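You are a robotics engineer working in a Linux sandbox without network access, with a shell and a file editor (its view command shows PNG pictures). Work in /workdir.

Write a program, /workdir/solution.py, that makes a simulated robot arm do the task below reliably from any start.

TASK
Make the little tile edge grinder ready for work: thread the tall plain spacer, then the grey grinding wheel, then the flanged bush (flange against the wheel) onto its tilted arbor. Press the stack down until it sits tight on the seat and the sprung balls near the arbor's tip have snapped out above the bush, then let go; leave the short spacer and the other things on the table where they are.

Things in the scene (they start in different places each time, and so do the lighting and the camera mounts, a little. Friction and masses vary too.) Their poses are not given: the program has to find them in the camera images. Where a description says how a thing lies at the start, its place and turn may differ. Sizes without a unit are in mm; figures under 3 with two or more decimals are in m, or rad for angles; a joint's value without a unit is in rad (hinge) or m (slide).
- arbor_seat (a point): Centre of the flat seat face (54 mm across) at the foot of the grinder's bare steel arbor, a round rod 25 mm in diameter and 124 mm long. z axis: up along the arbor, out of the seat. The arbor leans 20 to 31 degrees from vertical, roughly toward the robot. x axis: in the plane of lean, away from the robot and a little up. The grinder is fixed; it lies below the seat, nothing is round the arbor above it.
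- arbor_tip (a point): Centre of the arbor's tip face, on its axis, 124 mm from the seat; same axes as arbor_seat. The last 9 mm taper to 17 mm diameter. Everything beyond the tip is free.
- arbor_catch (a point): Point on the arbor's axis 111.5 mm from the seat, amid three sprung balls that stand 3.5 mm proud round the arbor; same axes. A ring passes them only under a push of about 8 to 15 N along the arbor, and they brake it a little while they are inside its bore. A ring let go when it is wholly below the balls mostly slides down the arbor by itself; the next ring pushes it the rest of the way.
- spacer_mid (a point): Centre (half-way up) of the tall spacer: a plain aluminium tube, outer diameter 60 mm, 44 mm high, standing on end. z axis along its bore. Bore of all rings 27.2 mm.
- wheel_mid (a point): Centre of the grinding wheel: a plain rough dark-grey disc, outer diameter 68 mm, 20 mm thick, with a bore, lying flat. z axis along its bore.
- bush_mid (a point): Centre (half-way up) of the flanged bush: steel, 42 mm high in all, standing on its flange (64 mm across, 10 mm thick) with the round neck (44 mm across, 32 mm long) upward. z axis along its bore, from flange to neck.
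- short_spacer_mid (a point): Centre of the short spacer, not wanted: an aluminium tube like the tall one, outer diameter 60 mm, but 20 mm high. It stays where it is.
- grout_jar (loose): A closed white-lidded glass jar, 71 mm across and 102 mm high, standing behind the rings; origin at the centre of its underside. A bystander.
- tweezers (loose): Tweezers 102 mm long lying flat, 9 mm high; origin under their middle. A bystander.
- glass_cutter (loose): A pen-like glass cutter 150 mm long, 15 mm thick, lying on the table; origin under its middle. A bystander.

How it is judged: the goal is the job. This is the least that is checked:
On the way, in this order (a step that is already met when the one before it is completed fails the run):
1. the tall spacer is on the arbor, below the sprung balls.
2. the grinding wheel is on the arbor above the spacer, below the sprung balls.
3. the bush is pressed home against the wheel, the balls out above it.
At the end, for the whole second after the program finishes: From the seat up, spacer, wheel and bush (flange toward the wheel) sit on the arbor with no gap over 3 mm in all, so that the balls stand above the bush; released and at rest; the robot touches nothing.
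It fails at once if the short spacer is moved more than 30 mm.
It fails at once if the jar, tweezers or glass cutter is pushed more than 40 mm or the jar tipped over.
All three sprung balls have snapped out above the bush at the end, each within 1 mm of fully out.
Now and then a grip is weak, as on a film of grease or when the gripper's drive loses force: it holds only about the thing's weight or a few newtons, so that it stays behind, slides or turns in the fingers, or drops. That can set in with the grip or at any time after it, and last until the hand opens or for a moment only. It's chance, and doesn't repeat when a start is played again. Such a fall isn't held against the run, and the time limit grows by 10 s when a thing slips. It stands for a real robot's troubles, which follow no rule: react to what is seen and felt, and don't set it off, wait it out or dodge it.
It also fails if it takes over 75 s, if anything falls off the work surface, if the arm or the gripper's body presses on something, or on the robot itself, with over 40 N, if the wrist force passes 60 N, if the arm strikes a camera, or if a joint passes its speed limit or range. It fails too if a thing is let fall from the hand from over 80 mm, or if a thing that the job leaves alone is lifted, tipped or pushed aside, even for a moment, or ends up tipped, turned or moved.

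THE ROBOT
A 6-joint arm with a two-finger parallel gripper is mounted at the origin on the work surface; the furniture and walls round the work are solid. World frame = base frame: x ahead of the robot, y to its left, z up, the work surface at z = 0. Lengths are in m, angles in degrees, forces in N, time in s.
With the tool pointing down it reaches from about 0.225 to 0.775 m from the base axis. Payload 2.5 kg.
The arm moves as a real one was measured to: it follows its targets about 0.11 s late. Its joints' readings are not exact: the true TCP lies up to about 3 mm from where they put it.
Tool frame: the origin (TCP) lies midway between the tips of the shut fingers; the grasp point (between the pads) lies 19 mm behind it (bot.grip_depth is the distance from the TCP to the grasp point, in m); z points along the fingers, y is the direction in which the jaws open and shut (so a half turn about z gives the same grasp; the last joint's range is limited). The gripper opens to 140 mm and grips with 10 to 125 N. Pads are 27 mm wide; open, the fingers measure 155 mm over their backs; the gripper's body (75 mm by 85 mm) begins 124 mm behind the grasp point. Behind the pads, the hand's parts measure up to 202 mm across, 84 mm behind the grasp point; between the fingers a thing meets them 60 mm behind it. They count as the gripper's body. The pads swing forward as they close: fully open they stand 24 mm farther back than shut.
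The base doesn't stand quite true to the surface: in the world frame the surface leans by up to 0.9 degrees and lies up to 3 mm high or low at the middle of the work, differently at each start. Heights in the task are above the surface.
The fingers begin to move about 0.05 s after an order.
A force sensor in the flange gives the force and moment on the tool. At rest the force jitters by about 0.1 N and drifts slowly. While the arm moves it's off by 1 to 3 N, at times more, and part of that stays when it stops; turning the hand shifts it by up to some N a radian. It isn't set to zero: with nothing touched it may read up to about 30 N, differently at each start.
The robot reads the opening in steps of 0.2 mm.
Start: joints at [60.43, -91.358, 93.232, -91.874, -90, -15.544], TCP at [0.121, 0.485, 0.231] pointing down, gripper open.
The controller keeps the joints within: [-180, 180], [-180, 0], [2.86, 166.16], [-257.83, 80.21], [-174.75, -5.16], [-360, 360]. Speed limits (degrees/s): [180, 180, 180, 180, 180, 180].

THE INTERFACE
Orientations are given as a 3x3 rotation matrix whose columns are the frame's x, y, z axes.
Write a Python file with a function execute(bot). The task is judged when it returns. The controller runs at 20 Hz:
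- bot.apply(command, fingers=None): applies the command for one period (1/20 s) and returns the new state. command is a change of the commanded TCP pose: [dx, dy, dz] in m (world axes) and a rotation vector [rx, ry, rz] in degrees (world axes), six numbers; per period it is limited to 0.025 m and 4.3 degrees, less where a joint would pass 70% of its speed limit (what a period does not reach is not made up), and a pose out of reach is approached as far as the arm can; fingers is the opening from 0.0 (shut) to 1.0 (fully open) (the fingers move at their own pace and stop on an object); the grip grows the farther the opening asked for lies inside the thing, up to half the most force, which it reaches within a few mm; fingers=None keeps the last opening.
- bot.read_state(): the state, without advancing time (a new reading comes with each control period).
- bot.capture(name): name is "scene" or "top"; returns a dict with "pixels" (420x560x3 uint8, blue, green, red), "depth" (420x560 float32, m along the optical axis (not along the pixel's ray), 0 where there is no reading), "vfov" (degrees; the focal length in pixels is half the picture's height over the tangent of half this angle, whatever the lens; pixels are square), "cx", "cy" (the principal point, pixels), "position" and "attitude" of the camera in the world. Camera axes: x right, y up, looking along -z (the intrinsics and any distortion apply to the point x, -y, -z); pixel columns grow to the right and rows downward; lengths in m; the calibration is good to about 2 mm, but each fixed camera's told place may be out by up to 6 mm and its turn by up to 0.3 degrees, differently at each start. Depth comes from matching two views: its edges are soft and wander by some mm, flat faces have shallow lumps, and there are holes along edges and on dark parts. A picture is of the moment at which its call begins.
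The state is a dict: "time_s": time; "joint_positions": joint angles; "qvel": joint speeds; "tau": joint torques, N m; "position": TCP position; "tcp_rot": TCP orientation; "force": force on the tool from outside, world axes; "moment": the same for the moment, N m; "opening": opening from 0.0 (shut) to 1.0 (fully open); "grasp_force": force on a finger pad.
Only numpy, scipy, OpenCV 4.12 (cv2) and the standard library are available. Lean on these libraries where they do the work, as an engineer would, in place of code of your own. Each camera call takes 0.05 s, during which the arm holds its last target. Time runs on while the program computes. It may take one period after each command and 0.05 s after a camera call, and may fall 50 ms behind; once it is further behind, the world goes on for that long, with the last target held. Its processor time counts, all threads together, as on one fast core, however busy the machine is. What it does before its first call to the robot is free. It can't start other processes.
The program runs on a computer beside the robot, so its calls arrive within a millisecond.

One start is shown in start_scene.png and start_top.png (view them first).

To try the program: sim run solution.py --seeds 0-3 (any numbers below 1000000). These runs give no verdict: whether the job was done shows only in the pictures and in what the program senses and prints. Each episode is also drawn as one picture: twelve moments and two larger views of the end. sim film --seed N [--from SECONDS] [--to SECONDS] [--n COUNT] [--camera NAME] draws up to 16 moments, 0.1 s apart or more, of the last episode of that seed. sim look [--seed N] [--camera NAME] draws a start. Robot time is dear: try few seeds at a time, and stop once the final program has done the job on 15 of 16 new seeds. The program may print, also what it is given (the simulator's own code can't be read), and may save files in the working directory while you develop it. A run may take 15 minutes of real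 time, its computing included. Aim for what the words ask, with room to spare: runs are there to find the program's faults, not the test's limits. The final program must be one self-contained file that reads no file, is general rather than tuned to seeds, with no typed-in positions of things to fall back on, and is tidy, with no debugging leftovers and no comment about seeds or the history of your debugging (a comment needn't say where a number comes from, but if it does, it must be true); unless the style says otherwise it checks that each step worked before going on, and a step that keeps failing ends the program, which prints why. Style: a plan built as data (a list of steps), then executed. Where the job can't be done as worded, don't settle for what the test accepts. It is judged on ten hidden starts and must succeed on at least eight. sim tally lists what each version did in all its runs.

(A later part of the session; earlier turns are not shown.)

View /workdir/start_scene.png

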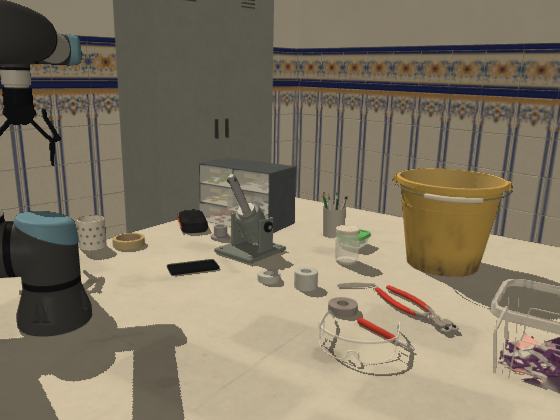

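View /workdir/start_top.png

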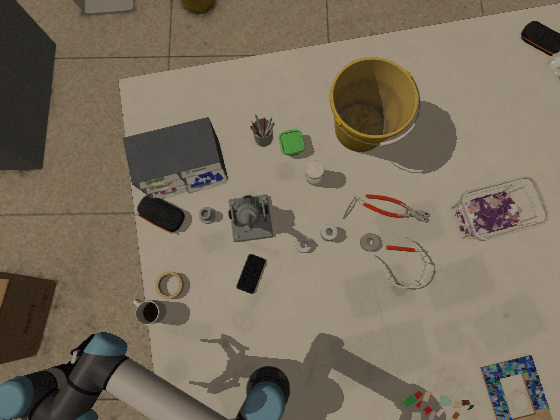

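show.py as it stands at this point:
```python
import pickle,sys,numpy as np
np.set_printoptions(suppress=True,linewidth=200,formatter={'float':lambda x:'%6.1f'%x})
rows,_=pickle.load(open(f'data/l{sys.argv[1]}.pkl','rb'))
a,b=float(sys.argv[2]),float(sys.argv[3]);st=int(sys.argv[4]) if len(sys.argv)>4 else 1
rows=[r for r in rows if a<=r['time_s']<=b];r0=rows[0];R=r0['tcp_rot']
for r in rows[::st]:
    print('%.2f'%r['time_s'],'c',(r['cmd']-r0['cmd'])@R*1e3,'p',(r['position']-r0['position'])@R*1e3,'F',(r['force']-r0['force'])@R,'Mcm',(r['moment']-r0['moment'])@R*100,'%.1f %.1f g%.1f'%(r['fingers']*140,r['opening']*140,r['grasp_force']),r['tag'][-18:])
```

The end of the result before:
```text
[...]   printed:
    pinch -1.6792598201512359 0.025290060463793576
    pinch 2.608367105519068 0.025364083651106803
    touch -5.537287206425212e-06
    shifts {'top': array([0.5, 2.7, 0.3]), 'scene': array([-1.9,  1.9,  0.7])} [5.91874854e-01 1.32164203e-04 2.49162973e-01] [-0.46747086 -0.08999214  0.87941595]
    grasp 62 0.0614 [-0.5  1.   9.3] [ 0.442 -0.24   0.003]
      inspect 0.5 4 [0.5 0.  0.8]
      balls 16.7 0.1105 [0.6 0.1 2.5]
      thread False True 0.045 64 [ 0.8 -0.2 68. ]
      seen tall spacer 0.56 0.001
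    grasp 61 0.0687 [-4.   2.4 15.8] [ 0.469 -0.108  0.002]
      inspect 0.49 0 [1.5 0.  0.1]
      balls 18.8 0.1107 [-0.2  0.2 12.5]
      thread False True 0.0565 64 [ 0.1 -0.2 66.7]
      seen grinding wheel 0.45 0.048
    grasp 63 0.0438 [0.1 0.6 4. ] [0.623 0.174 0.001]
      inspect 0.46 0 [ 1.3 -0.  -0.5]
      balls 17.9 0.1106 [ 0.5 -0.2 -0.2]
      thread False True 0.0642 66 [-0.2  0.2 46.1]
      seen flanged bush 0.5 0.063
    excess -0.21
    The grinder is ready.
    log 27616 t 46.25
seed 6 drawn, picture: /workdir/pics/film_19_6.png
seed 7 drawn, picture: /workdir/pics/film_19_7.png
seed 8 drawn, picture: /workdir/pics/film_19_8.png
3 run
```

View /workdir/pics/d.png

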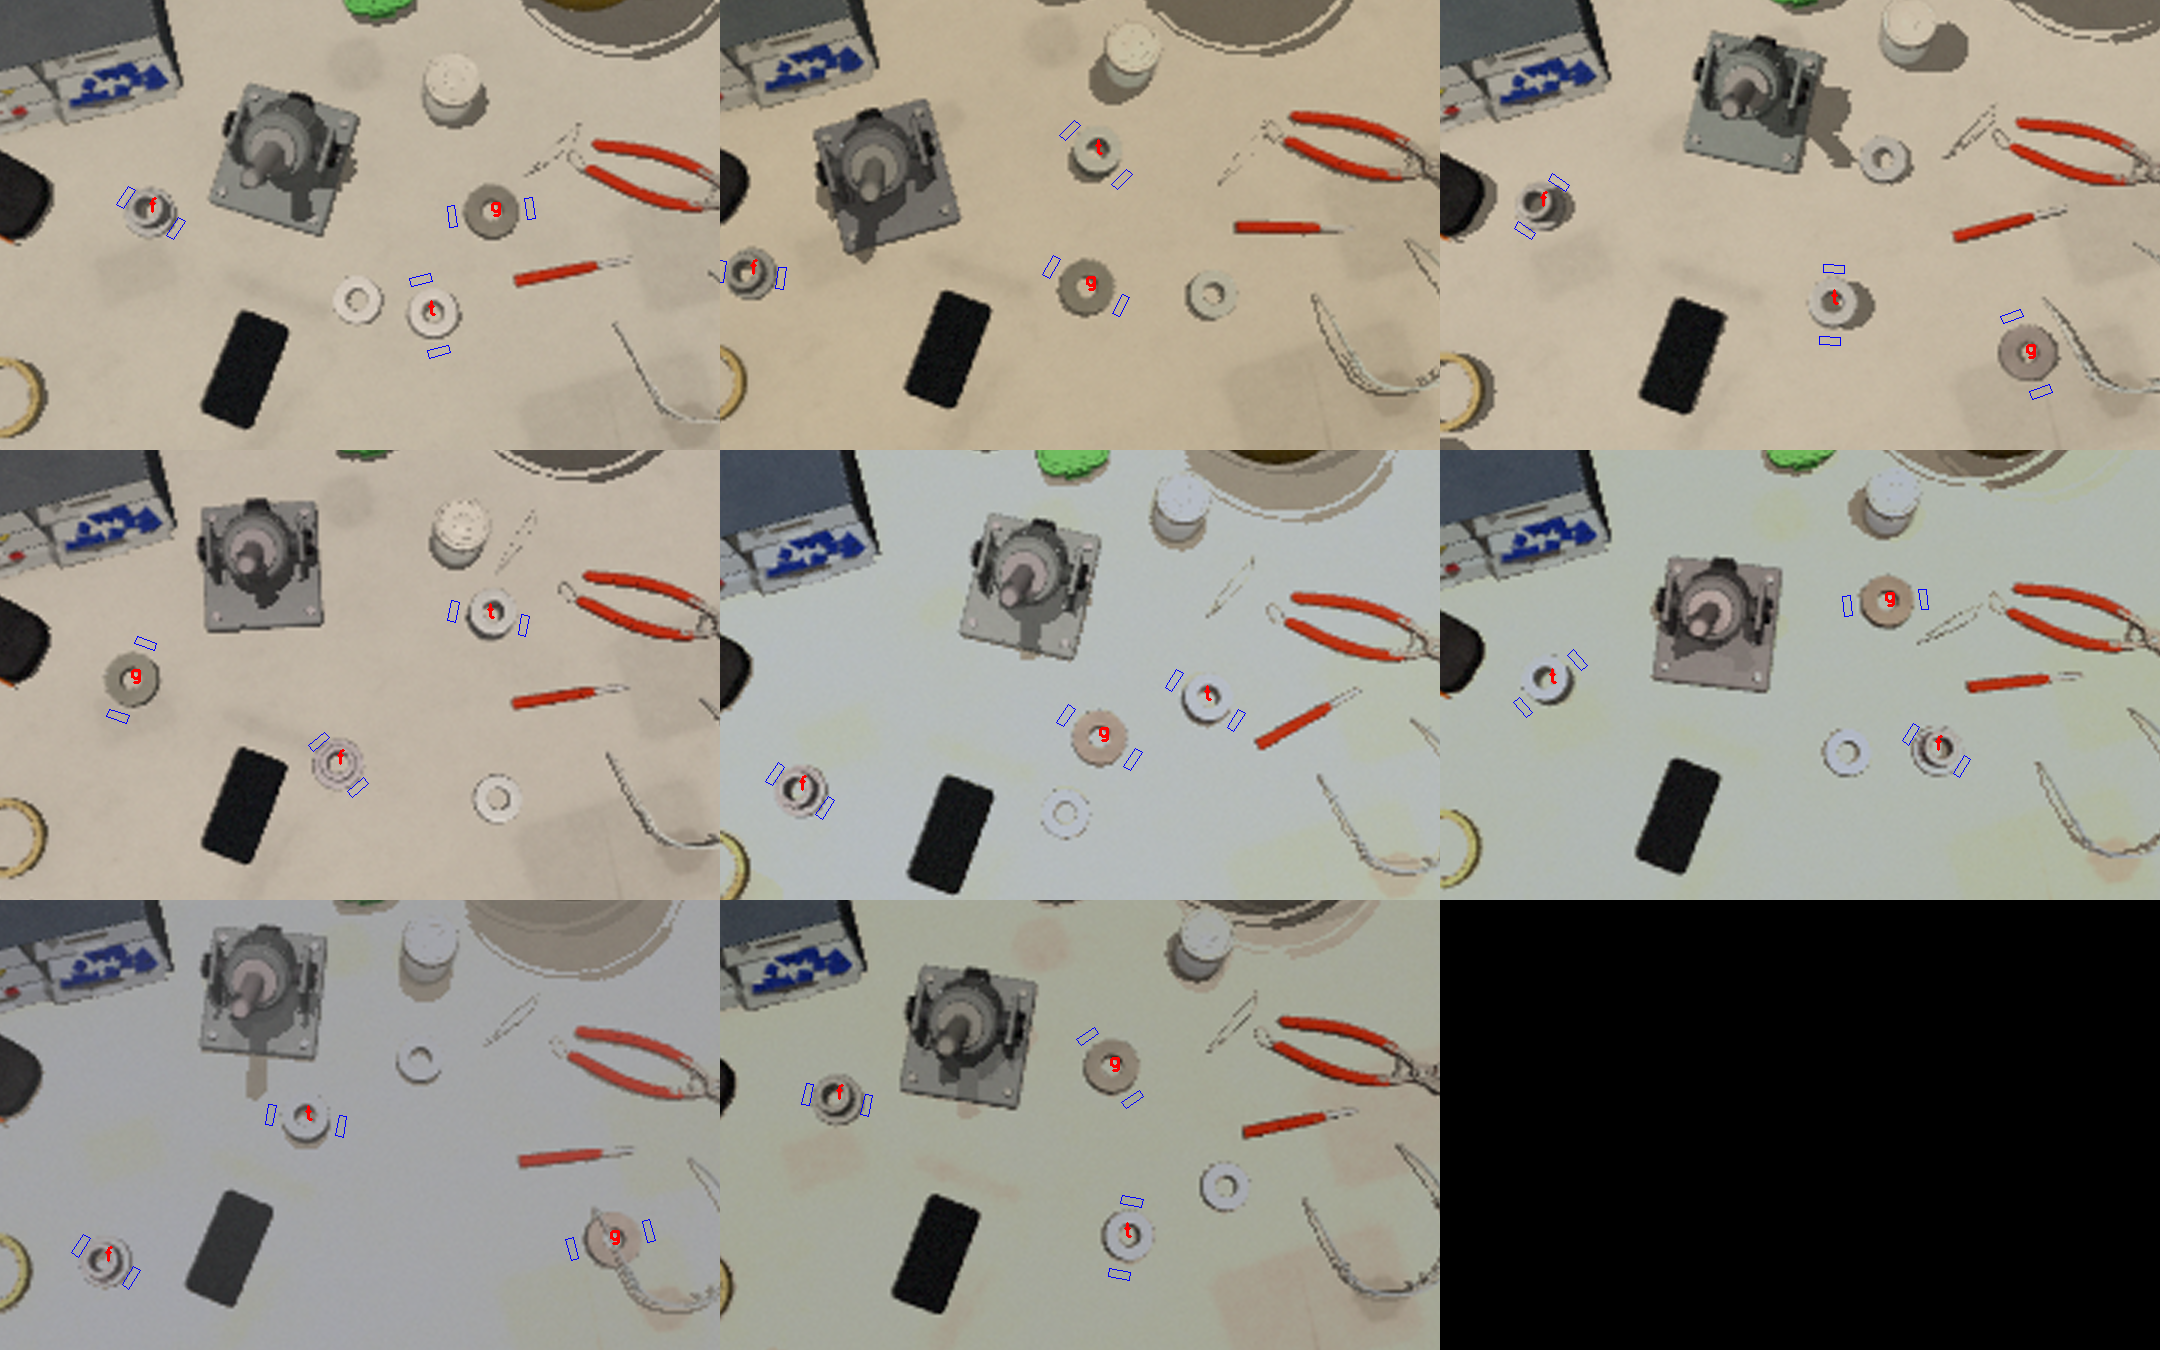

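```bash
cd /workdir; python3 show.py 44698 14.4 16.9; echo; python3 - <<'E'
import pickle
rows,_=pickle.load(open('/workdir/data/l35579.pkl','rb'));l=None
for r in rows:
    t=r['tag'].split(':');k=(t[0],'push' in t[1],'pinch' in t[1])
    if k!=l: print(round(r['time_s'],2),r['tag']);l=k
E
python3 show.py 35579 28.6 29.9; python3 show.py 35579 7.4 8.6
```

```text
14.42 c [   0.0    0.0    0.0] p [   0.0    0.0    0.0] F [   0.0    0.0    0.0] Mcm [   0.0    0.0    0.0] 82.0 82.0 g0.0 er:grasp/move/hold
14.47 c [   0.0    0.0    0.0] p [  -0.0    0.0    0.1] F [   0.1   -0.2   -0.2] Mcm [   1.0   -0.1   -0.3] 82.0 82.0 g0.0 er:grasp/move/hold
14.52 c [   0.0    0.0    0.0] p [  -0.0   -0.0    0.1] F [   0.0   -0.2   -0.3] Mcm [   0.8   -0.5   -0.2] 77.0 82.0 g0.0 cer:grasp/close_on
14.57 c [   0.0    0.0    0.0] p [  -0.0   -0.0    0.1] F [  -0.1   -0.2   -0.4] Mcm [   0.8    1.0   -0.1] 73.0 77.2 g0.0 cer:grasp/close_on
14.62 c [   0.0    0.0    0.0] p [  -0.1   -0.0    0.1] F [   0.5   -0.3   -0.1] Mcm [   0.9   -0.0   -0.7] 69.0 73.2 g0.0 cer:grasp/close_on
14.67 c [   0.0    0.0    0.0] p [  -0.0   -0.0    0.1] F [   0.2   -0.2   -0.5] Mcm [   1.1    0.2   -0.2] 65.0 69.2 g0.0 cer:grasp/close_on
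14.72 c [   0.0    0.0    0.0] p [  -0.1   -0.0    0.1] F [   0.0   -0.2    0.0] Mcm [   0.6   -0.5    0.3] 61.0 65.2 g0.0 cer:grasp/close_on
14.77 c [   0.0    0.0    0.0] p [  -0.0   -0.0    0.1] F [   0.1   -0.1   -0.6] Mcm [   0.7   -0.4   -0.2] 57.0 61.3 g0.0 cer:grasp/close_on
14.82 c [   0.0    0.0    0.0] p [  -0.2   -0.0   -0.1] F [   1.0   -0.4   -4.1] Mcm [  -9.5   14.3    0.6] 50.0 57.9 g23.2 n/set_fingers/hold
14.87 c [   0.0    0.0    0.0] p [  -0.5   -0.1   -0.4] F [   0.4   -0.2   -5.1] Mcm [ -15.4    2.3   -2.0] 50.0 56.3 g63.2 n/set_fingers/hold
14.92 c [   0.0    0.0    0.0] p [  -0.5   -0.1   -0.4] F [   0.4   -0.5   -6.2] Mcm [ -14.6    6.0   -0.7] 50.0 56.3 g63.3 ose_on/set_fingers
14.97 c [   0.0    0.0   -1.8] p [  -0.4   -0.1   -0.4] F [  -0.9   -0.4   -3.3] Mcm [  -2.8  -29.1    0.2] 50.0 56.3 g63.1  spacer:carry/move
15.02 c [   0.1    0.0   -7.4] p [  -0.0    0.0   -0.8] F [   0.4   -0.4    2.3] Mcm [   0.7    1.6    0.7] 50.0 56.3 g63.0  spacer:carry/move
15.07 c [   0.1    0.1  -18.4] p [   0.4    0.1   -3.2] F [   0.2   -0.6    3.2] Mcm [   1.4    2.0   -0.2] 50.0 57.4 g27.0  spacer:carry/move
15.12 c [   0.3    0.1  -35.0] p [   0.7    0.2   -9.3] F [  -0.2   -0.7    3.4] Mcm [   2.7    1.1    1.2] 50.0 58.1 g8.8  spacer:carry/move
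15.17 c [   0.3    0.1  -34.5] p [   0.6    0.2  -19.6] F [   0.6   -0.7   -0.4] Mcm [   3.1    6.9   -0.1] 50.0 58.1 g6.1 over/put_back/move
15.22 c [   0.3    0.1  -33.7] p [  -0.4   -0.0  -28.3] F [  -0.8   -0.4   -2.7] Mcm [  -2.4   -3.6    0.7] 50.0 58.1 g3.8 over/put_back/move
15.27 c [   0.2    0.1  -32.5] p [  -0.5   -0.1  -32.1] F [   0.2   -0.4   -0.8] Mcm [   4.1    2.2    0.4] 50.0 51.1 g0.0 over/put_back/move
15.32 c [   0.2    0.1  -31.2] p [  -0.3   -0.0  -32.8] F [  -0.1   -0.9   -0.3] Mcm [   5.0    2.9    2.2] 50.0 50.0 g0.0 over/put_back/move
15.37 c [   0.2    0.1  -30.4] p [  -0.1    0.0  -32.2] F [  -0.2   -0.4   -0.3] Mcm [   1.0    0.4    1.1] 50.0 50.0 g0.0 over/put_back/move
15.42 c [   0.2    0.1  -30.0] p [   0.1    0.1  -31.3] F [  -0.2   -0.1    0.0] Mcm [   1.4    0.2    1.2] 50.0 50.0 g0.0 over/put_back/move
15.47 c [   0.2    0.1  -30.0] p [  -0.1   -0.0  -30.9] F [   2.1    0.4  -11.2] Mcm [  -1.7   81.6    4.9] 50.0 50.0 g5.8 put_back/move/hold
15.52 c [   0.2    0.1  -30.0] p [  -0.3   -0.1  -30.9] F [   2.6    0.2  -12.9] Mcm [  -2.9   90.2    3.6] 50.0 50.0 g6.4 put_back/move/hold
15.57 c [   0.2    0.1  -30.0] p [  -0.4   -0.1  -30.9] F [   2.9    0.8  -13.1] Mcm [  -3.2   94.9    3.0] 50.0 50.0 g6.6 put_back/move/hold
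15.62 c [   0.2    0.1  -30.0] p [  -0.4   -0.1  -30.9] F [   3.1    0.3  -13.0] Mcm [  -3.6   95.4    4.2] 50.0 50.0 g6.6 put_back/move/hold
15.67 c [   0.2    0.1  -30.0] p [  -0.4   -0.1  -30.9] F [   2.8    0.5  -13.4] Mcm [  -3.8   96.6    2.3] 50.0 50.0 g6.6 cer:move/halt/hold
15.72 c [   0.2    0.1  -30.0] p [  -0.4   -0.1  -30.9] F [   2.8    1.0  -13.1] Mcm [  -4.1   97.0    3.3] 50.0 50.0 g6.6 cer:move/halt/hold
15.77 c [   0.2    0.1  -30.0] p [  -0.4   -0.1  -30.9] F [   2.7    0.1  -13.1] Mcm [  -3.9   96.3    3.3] 50.0 50.0 g6.6 cer:move/halt/hold
15.82 c [   0.2    0.1  -30.0] p [  -0.4   -0.1  -30.9] F [   3.1    0.8  -12.8] Mcm [  -4.4   97.0    2.3] 50.0 50.0 g6.6 cer:move/halt/hold
15.87 c [   0.2    0.1  -30.0] p [  -0.4   -0.1  -30.9] F [   2.7    0.3  -13.1] Mcm [  -4.9   96.8    3.2] 50.0 50.0 g6.6 cer:move/halt/hold
15.92 c [   0.2    0.1  -30.0] p [  -0.4   -0.1  -30.9] F [   2.6    0.4  -13.1] Mcm [  -4.4   96.5    3.6] 50.0 50.0 g6.6 cer:move/halt/hold
15.97 c [   0.2    0.1  -30.0] p [  -0.4   -0.1  -30.9] F [   2.9    0.2  -13.4] Mcm [  -4.6   97.4    3.5] 50.0 50.0 g6.6 cer:move/halt/hold
16.02 c [   0.3    0.1  -29.9] p [  -0.4   -0.1  -30.9] F [   2.8    0.2  -13.3] Mcm [  -4.4   97.2    3.6] 50.0 50.0 g6.6 over/put_back/move
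16.07 c [   0.4    0.2  -29.7] p [  -0.4   -0.1  -30.9] F [   2.8    0.5  -13.8] Mcm [  -4.5  101.9    2.0] 50.0 50.0 g7.0 over/put_back/move
16.12 c [   0.5    0.2  -29.5] p [  -0.4   -0.1  -30.9] F [   3.1    0.5  -15.8] Mcm [  -7.3  112.1    2.9] 50.0 50.0 g7.8 over/put_back/move
16.17 c [   0.7    0.3  -29.2] p [  -0.4   -0.1  -30.8] F [   3.7    0.8  -18.2] Mcm [  -9.7  128.0    3.1] 50.0 50.0 g9.0 over/put_back/move
16.22 c [   0.8    0.3  -29.1] p [  -0.4   -0.1  -30.8] F [   4.1    0.8  -20.8] Mcm [ -13.3  145.1    2.6] 50.0 50.0 g10.3 over/put_back/move
16.27 c [   0.8    0.3  -29.0] p [  -0.4   -0.1  -30.8] F [   4.4    0.9  -22.3] Mcm [ -13.4  156.2    2.4] 50.0 50.0 g11.2 over/put_back/move
16.32 c [   0.8    0.3  -29.0] p [  -0.4   -0.1  -30.7] F [   4.5    1.0  -23.4] Mcm [ -11.6  164.3    2.7] 50.0 50.0 g11.7 put_back/move/hold
16.37 c [   0.8    0.3  -29.0] p [  -0.4   -0.1  -30.7] F [   4.8    0.6  -23.8] Mcm [ -11.0  164.1    2.5] 50.0 50.0 g11.9 put_back/move/hold
16.42 c [   0.8    0.3  -29.0] p [  -0.4   -0.1  -30.7] F [   4.7    0.7  -23.6] Mcm [ -10.4  162.9    1.9] 50.0 50.0 g11.9 put_back/move/hold
16.47 c [   0.8    0.3  -29.0] p [  -0.4   -0.1  -30.7] F [   4.4    0.7  -23.4] Mcm [  -9.5  160.8    1.8] 50.0 50.0 g11.8 put_back/move/hold
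16.52 c [   0.8    0.3  -29.0] p [  -0.4   -0.1  -30.7] F [   4.6    0.7  -23.8] Mcm [  -9.2  160.9    2.4] 50.0 50.0 g11.8 cer:move/halt/hold
16.57 c [   0.8    0.3  -29.0] p [  -0.4   -0.1  -30.7] F [   4.6    0.6  -23.9] Mcm [  -8.8  161.4    2.3] 50.0 50.0 g11.8 cer:move/halt/hold
16.62 c [   0.8    0.3  -29.0] p [  -0.4   -0.1  -30.7] F [   4.5    0.7  -23.5] Mcm [  -8.6  160.3    2.3] 50.0 50.0 g11.8 cer:move/halt/hold
16.67 c [   0.8    0.3  -29.0] p [  -0.4   -0.1  -30.7] F [   4.7    0.6  -23.7] Mcm [  -8.5  160.2    2.5] 50.0 50.0 g11.8 cer:move/halt/hold
16.72 c [   0.8    0.3  -29.0] p [  -0.4   -0.1  -30.7] F [   4.6    0.6  -23.8] Mcm [  -9.1  160.6    2.5] 50.0 50.0 g11.8 cer:move/halt/hold
16.77 c [   0.8    0.3  -29.0] p [  -0.4   -0.1  -30.7] F [   4.5    0.4  -23.5] Mcm [  -8.8  160.4    2.0] 50.0 50.0 g11.8 cer:move/halt/hold
16.82 c [   0.8    0.3  -29.0] p [  -0.4   -0.1  -30.7] F [   4.5    0.7  -23.6] Mcm [  -8.4  161.0    2.3] 50.0 50.0 g11.8 cer:move/halt/hold
16.87 c [   0.8    0.3  -28.9] p [  -0.4   -0.1  -30.7] F [   4.6    0.5  -24.1] Mcm [  -9.6  160.9    2.7] 50.0 50.0 g11.9 over/put_back/move

0.89 feel the arbor:feel_arbor/move
2.99 feel the arbor:feel_arbor/pinch_arbor/move
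8.19 feel the arbor:feel_arbor/move
9.19 feel the arbor:feel_arbor/push
10.54 feel the arbor:feel_arbor/move
11.35 grasp the tall spacer:grasp/move
14.4 carry the tall spacer:carry/move
16.11 thread the tall spacer:thread/move
16.91 thread the tall spacer:push_over_balls/push_down/push
20.86 thread the tall spacer:leave_arbor/set_fingers/hold
22.11 grasp the grinding wheel:grasp/move
24.91 carry the grinding wheel:carry/move
26.66 thread the grinding wheel:thread/move
27.46 thread the grinding wheel:push_over_balls/push_down/push
28.96 thread the grinding wheel:thread/move
30.21 thread the grinding wheel:push_over_balls/push_down/push
33.81 thread the grinding wheel:leave_arbor/set_fingers/hold
35.06 grasp the flanged bush:grasp/move
37.96 carry the flanged bush:carry/move
39.63 thread the flanged bush:thread/move
40.43 thread the flanged bush:push_over_balls/push_down/push
44.43 thread the flanged bush:leave_arbor/set_fingers/hold
45.73 press the stack:straddle/set_fingers/hold
46.98 press the stack:press_stack/push_down/push
48.23 press the stack:press_stack/move
28.61 c [   0.0    0.0    0.0] p [   0.0    0.0    0.0] F [   0.0    0.0    0.0] Mcm [   0.0    0.0    0.0] 58.0 64.9 g64.3 lls/push_down/push
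28.66 c [   0.1    0.0    0.6] p [  -0.0    0.1    0.4] F [   0.5   -1.4   -4.1] Mcm [  23.7   32.0    0.1] 58.0 64.9 g64.6 lls/push_down/push
28.71 c [   0.2   -0.0    1.1] p [  -0.1    0.1    0.7] F [   1.4   -2.3   -8.4] Mcm [  55.9   65.1   -0.2] 58.0 64.9 g64.9 lls/push_down/push
28.76 c [   0.4   -0.1    1.3] p [  -0.2    0.2    0.9] F [   2.1   -2.9  -12.5] Mcm [  83.4   92.2   -0.3] 58.0 64.9 g65.2 lls/push_down/push
28.81 c [   0.6   -0.2    1.4] p [  -0.2    0.2    1.1] F [   2.8   -3.0  -14.3] Mcm [  97.4  100.6   -1.3] 58.0 64.9 g65.3 lls/push_down/push
28.86 c [   0.8   -0.3    1.5] p [  -0.2    0.2    1.2] F [   2.1   -2.8  -14.7] Mcm [  80.6   91.5   -0.6] 58.0 64.9 g65.4 lls/push_down/push
28.91 c [   1.0   -0.3    1.6] p [  -0.0    0.2    1.3] F [   1.9   -2.1  -13.9] Mcm [  59.6   67.8    0.9] 58.0 64.9 g65.3 lls/push_down/push
28.96 c [   1.0   -0.3    1.3] p [   0.2    0.2    1.4] F [   1.2   -1.8  -11.6] Mcm [  35.3   59.9    0.4] 58.0 64.9 g65.1  wheel:thread/move
29.01 c [   1.0   -0.3    0.4] p [   0.4    0.1    1.5] F [   0.5   -0.9   -7.1] Mcm [  -4.2   23.8   -0.5] 58.0 64.9 g64.8  wheel:thread/move
29.06 c [   1.0   -0.3   -1.5] p [   0.7    0.0    1.4] F [  -0.7    1.5    0.4] Mcm [ -54.6  -13.7    2.2] 58.0 64.9 g64.2  wheel:thread/move
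29.11 c [   1.0   -0.3   -4.2] p [   1.0   -0.2    0.8] F [  -1.3    0.3    5.2] Mcm [ -23.2  -21.2    1.1] 58.0 64.9 g64.0  wheel:thread/move
29.16 c [   1.0   -0.3   -7.3] p [   1.3   -0.5   -0.5] F [  -4.0    0.0   11.0] Mcm [ -27.1 -122.5    0.9] 58.0 64.9 g63.6  wheel:thread/move
29.21 c [   1.0   -0.3  -10.1] p [   1.2   -0.5   -2.8] F [  -3.6    0.5   10.0] Mcm [ -28.2 -122.0    2.0] 58.0 64.9 g63.6  wheel:thread/move
29.26 c [   1.0   -0.3  -12.0] p [   1.2   -0.5   -5.5] F [  -3.8    0.4    9.5] Mcm [ -29.2 -122.7    1.8] 58.0 64.9 g63.6  wheel:thread/move
29.31 c [   1.0   -0.3  -12.9] p [   1.1   -0.5   -7.9] F [  -4.1    0.2    8.9] Mcm [ -28.9 -122.6    1.1] 58.0 64.9 g63.6  wheel:thread/move
29.36 c [   1.0   -0.3  -13.2] p [   1.0   -0.5   -9.8] F [  -4.0    0.0    8.7] Mcm [ -29.1 -122.7    1.0] 58.0 64.9 g63.6  wheel:thread/move
29.41 c [   1.0   -0.3  -13.2] p [   1.0   -0.5  -10.9] F [  -3.8   -0.3    9.5] Mcm [ -28.6 -123.7    1.2] 58.0 64.9 g63.6 l:thread/move/hold
29.46 c [   1.0   -0.3  -13.2] p [   1.0   -0.5  -11.4] F [  -3.4    0.6    9.6] Mcm [ -30.3 -122.8    1.3] 58.0 64.9 g63.6 l:thread/move/hold
29.51 c [   1.0   -0.3  -13.2] p [   1.1   -0.5  -11.6] F [  -3.8    0.8   10.0] Mcm [ -30.9 -122.0    1.7] 58.0 64.9 g63.6 l:thread/move/hold
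29.56 c [   1.0   -0.3  -13.2] p [   1.1   -0.5  -11.6] F [  -3.9    0.4    9.9] Mcm [ -29.7 -122.6    1.9] 58.0 64.9 g63.6 l:thread/move/hold
29.61 c [   1.3   -0.3  -13.2] p [   1.1   -0.5  -11.7] F [  -3.3    0.5    9.6] Mcm [ -30.2 -123.9    1.0] 58.0 64.9 g63.6  wheel:thread/move
29.66 c [   2.0   -0.3  -13.2] p [   1.3   -0.5  -11.7] F [  -4.0   -0.4    9.8] Mcm [ -29.5 -124.5    2.3] 58.0 64.9 g63.6  wheel:thread/move
29.71 c [   3.0   -0.2  -13.2] p [   1.6   -0.5  -11.7] F [  -3.7    0.0   10.1] Mcm [ -29.1 -124.9    1.9] 58.0 64.9 g63.6  wheel:thread/move
29.76 c [   4.0   -0.1  -13.2] p [   2.3   -0.4  -11.7] F [  -3.9   -0.2    9.6] Mcm [ -27.6 -123.5    2.0] 58.0 64.9 g63.6  wheel:thread/move
29.81 c [   4.6   -0.0  -13.2] p [   3.1   -0.4  -11.6] F [  -3.5    0.0    9.5] Mcm [ -28.5 -122.0    1.3] 58.0 64.9 g63.6  wheel:thread/move
29.86 c [   5.0   -0.0  -13.2] p [   3.9   -0.3  -11.7] F [  -3.3    0.1    9.8] Mcm [ -28.9 -119.7    1.6] 58.0 64.9 g63.6  wheel:thread/move
7.44 c [   0.0    0.0    0.0] p [   0.0    0.0    0.0] F [   0.0    0.0    0.0] Mcm [   0.0    0.0    0.0] 30.3 32.4 g2.4 _arbor/pinch_arbor
7.49 c [  -0.0    0.2    0.0] p [   0.2    0.4   -0.0] F [   1.1    1.8   -0.9] Mcm [ -62.9   39.8   -3.3] 29.0 30.5 g3.4 _arbor/pinch_arbor
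7.54 c [  -0.0    0.5    0.0] p [   0.3    0.7   -0.1] F [   2.0    2.4   -1.5] Mcm [ -98.9   60.7   -4.5] 27.9 29.2 g4.0 _arbor/pinch_arbor
7.59 c [  -0.0    0.8    0.0] p [   0.3    1.0   -0.1] F [   2.3    3.0   -1.8] Mcm [-119.5   70.7   -6.0] 26.9 28.1 g4.3 _arbor/pinch_arbor
7.64 c [  -0.0    1.1    0.0] p [   0.4    1.2   -0.1] F [   3.2    1.7   -2.9] Mcm [ -62.0  100.4   -7.4] 25.9 27.2 g6.8 _arbor/pinch_arbor
7.69 c [  -0.0    1.4    0.0] p [   0.4    1.4   -0.1] F [   4.7    0.4   -4.3] Mcm [ -21.7  135.6   -0.1] 24.8 26.2 g9.2 _arbor/pinch_arbor
7.74 c [  -0.0    1.7    0.0] p [   0.4    1.6   -0.1] F [   5.3   -0.9   -5.9] Mcm [  15.0  156.9    1.3] 23.5 25.4 g15.6 _arbor/pinch_arbor
7.79 c [  -0.0    1.8    0.0] p [   0.4    1.7   -0.2] F [   6.0   -1.7   -8.2] Mcm [  70.1  186.8    4.8] 22.5 24.6 g27.3 _arbor/pinch_arbor
7.84 c [  -0.0    2.0    0.0] p [   0.4    1.8   -0.3] F [   6.9   -2.8   -9.6] Mcm [ 117.8  210.2    6.2] 22.5 23.9 g37.6 _arbor/pinch_arbor
7.89 c [  -0.0    2.1    0.0] p [   0.4    1.9   -0.3] F [   7.1   -3.5  -10.7] Mcm [ 153.2  221.1    6.3] 22.5 23.9 g37.6 _arbor/pinch_arbor
7.94 c [  -0.0    2.1    0.0] p [   0.4    1.9   -0.3] F [   7.3   -4.4  -11.2] Mcm [ 180.3  230.6    7.3] 22.5 23.9 g37.5 _arbor/pinch_arbor
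7.99 c [  -0.0    2.2    0.0] p [   0.4    1.9   -0.3] F [   7.7   -5.4  -11.9] Mcm [ 199.4  236.3    6.7] 22.5 23.9 g37.4 _arbor/pinch_arbor
8.04 c [  -0.0    2.2    0.0] p [   0.4    1.9   -0.3] F [   7.6   -5.5  -11.6] Mcm [ 210.8  241.5    6.1] 22.5 23.9 g37.4 _arbor/pinch_arbor
8.09 c [  -0.0    2.2    0.0] p [   0.4    1.9   -0.3] F [   7.9   -5.9  -11.5] Mcm [ 215.8  243.0    6.4] 70.0 23.9 g37.4 r/pinch_arbor/hold
8.14 c [  -0.0    2.2    0.0] p [   0.1    1.8   -0.1] F [   0.0   -5.7   -0.8] Mcm [ 151.3   -3.3    2.4] 70.0 33.9 g0.0 r/pinch_arbor/hold
8.19 c [  -0.0    2.2   -1.4] p [   0.0    1.7    0.0] F [   0.8   -6.3   -0.5] Mcm [ 155.7    0.0    1.5] 40.0 46.3 g0.0 or:feel_arbor/move
8.24 c [  -0.0    2.2   -5.7] p [   0.1    1.6   -0.5] F [   0.2   -6.7    0.9] Mcm [ 155.2   -1.0    1.8] 40.0 40.8 g0.0 or:feel_arbor/move
8.29 c [  -0.0    2.3  -14.2] p [   0.2    1.5   -2.4] F [  -0.5   -7.1    2.0] Mcm [ 156.6   -0.7    0.2] 40.0 40.0 g0.0 or:feel_arbor/move
8.34 c [  -0.0    2.4  -25.5] p [   0.4    1.4   -7.1] F [  -0.1   -5.4    2.3] Mcm [ 153.8   -0.3    2.3] 40.0 40.0 g0.0 or:feel_arbor/move
8.39 c [  -0.0    2.4  -36.8] p [   0.3    1.5  -14.9] F [   2.2   -6.3    1.5] Mcm [ 154.9    3.1    2.6] 40.0 40.0 g0.0 or:feel_arbor/move
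8.44 c [  -0.0    2.5  -45.3] p [   0.1    1.7  -24.8] F [   0.5   -5.0   -0.2] Mcm [ 154.3   -0.7    2.0] 40.0 40.0 g0.0 or:feel_arbor/move
8.49 c [  -0.0    2.5  -49.6] p [  -0.2    1.9  -34.6] F [   0.7   -5.8   -1.2] Mcm [ 154.2   -0.2    1.4] 40.0 40.0 g0.0 or:feel_arbor/move
8.54 c [  -0.0    2.5  -51.0] p [  -0.4    2.2  -42.4] F [   0.8   -5.7   -2.4] Mcm [ 154.0   -0.7    1.3] 40.0 40.0 g0.0 or:feel_arbor/move
8.59 c [  -0.0    2.5  -51.0] p [  -0.5    2.3  -47.2] F [   0.2   -5.3   -2.2] Mcm [ 153.9    0.3    1.4] 40.0 40.0 g0.0 el_arbor/move/hold
```

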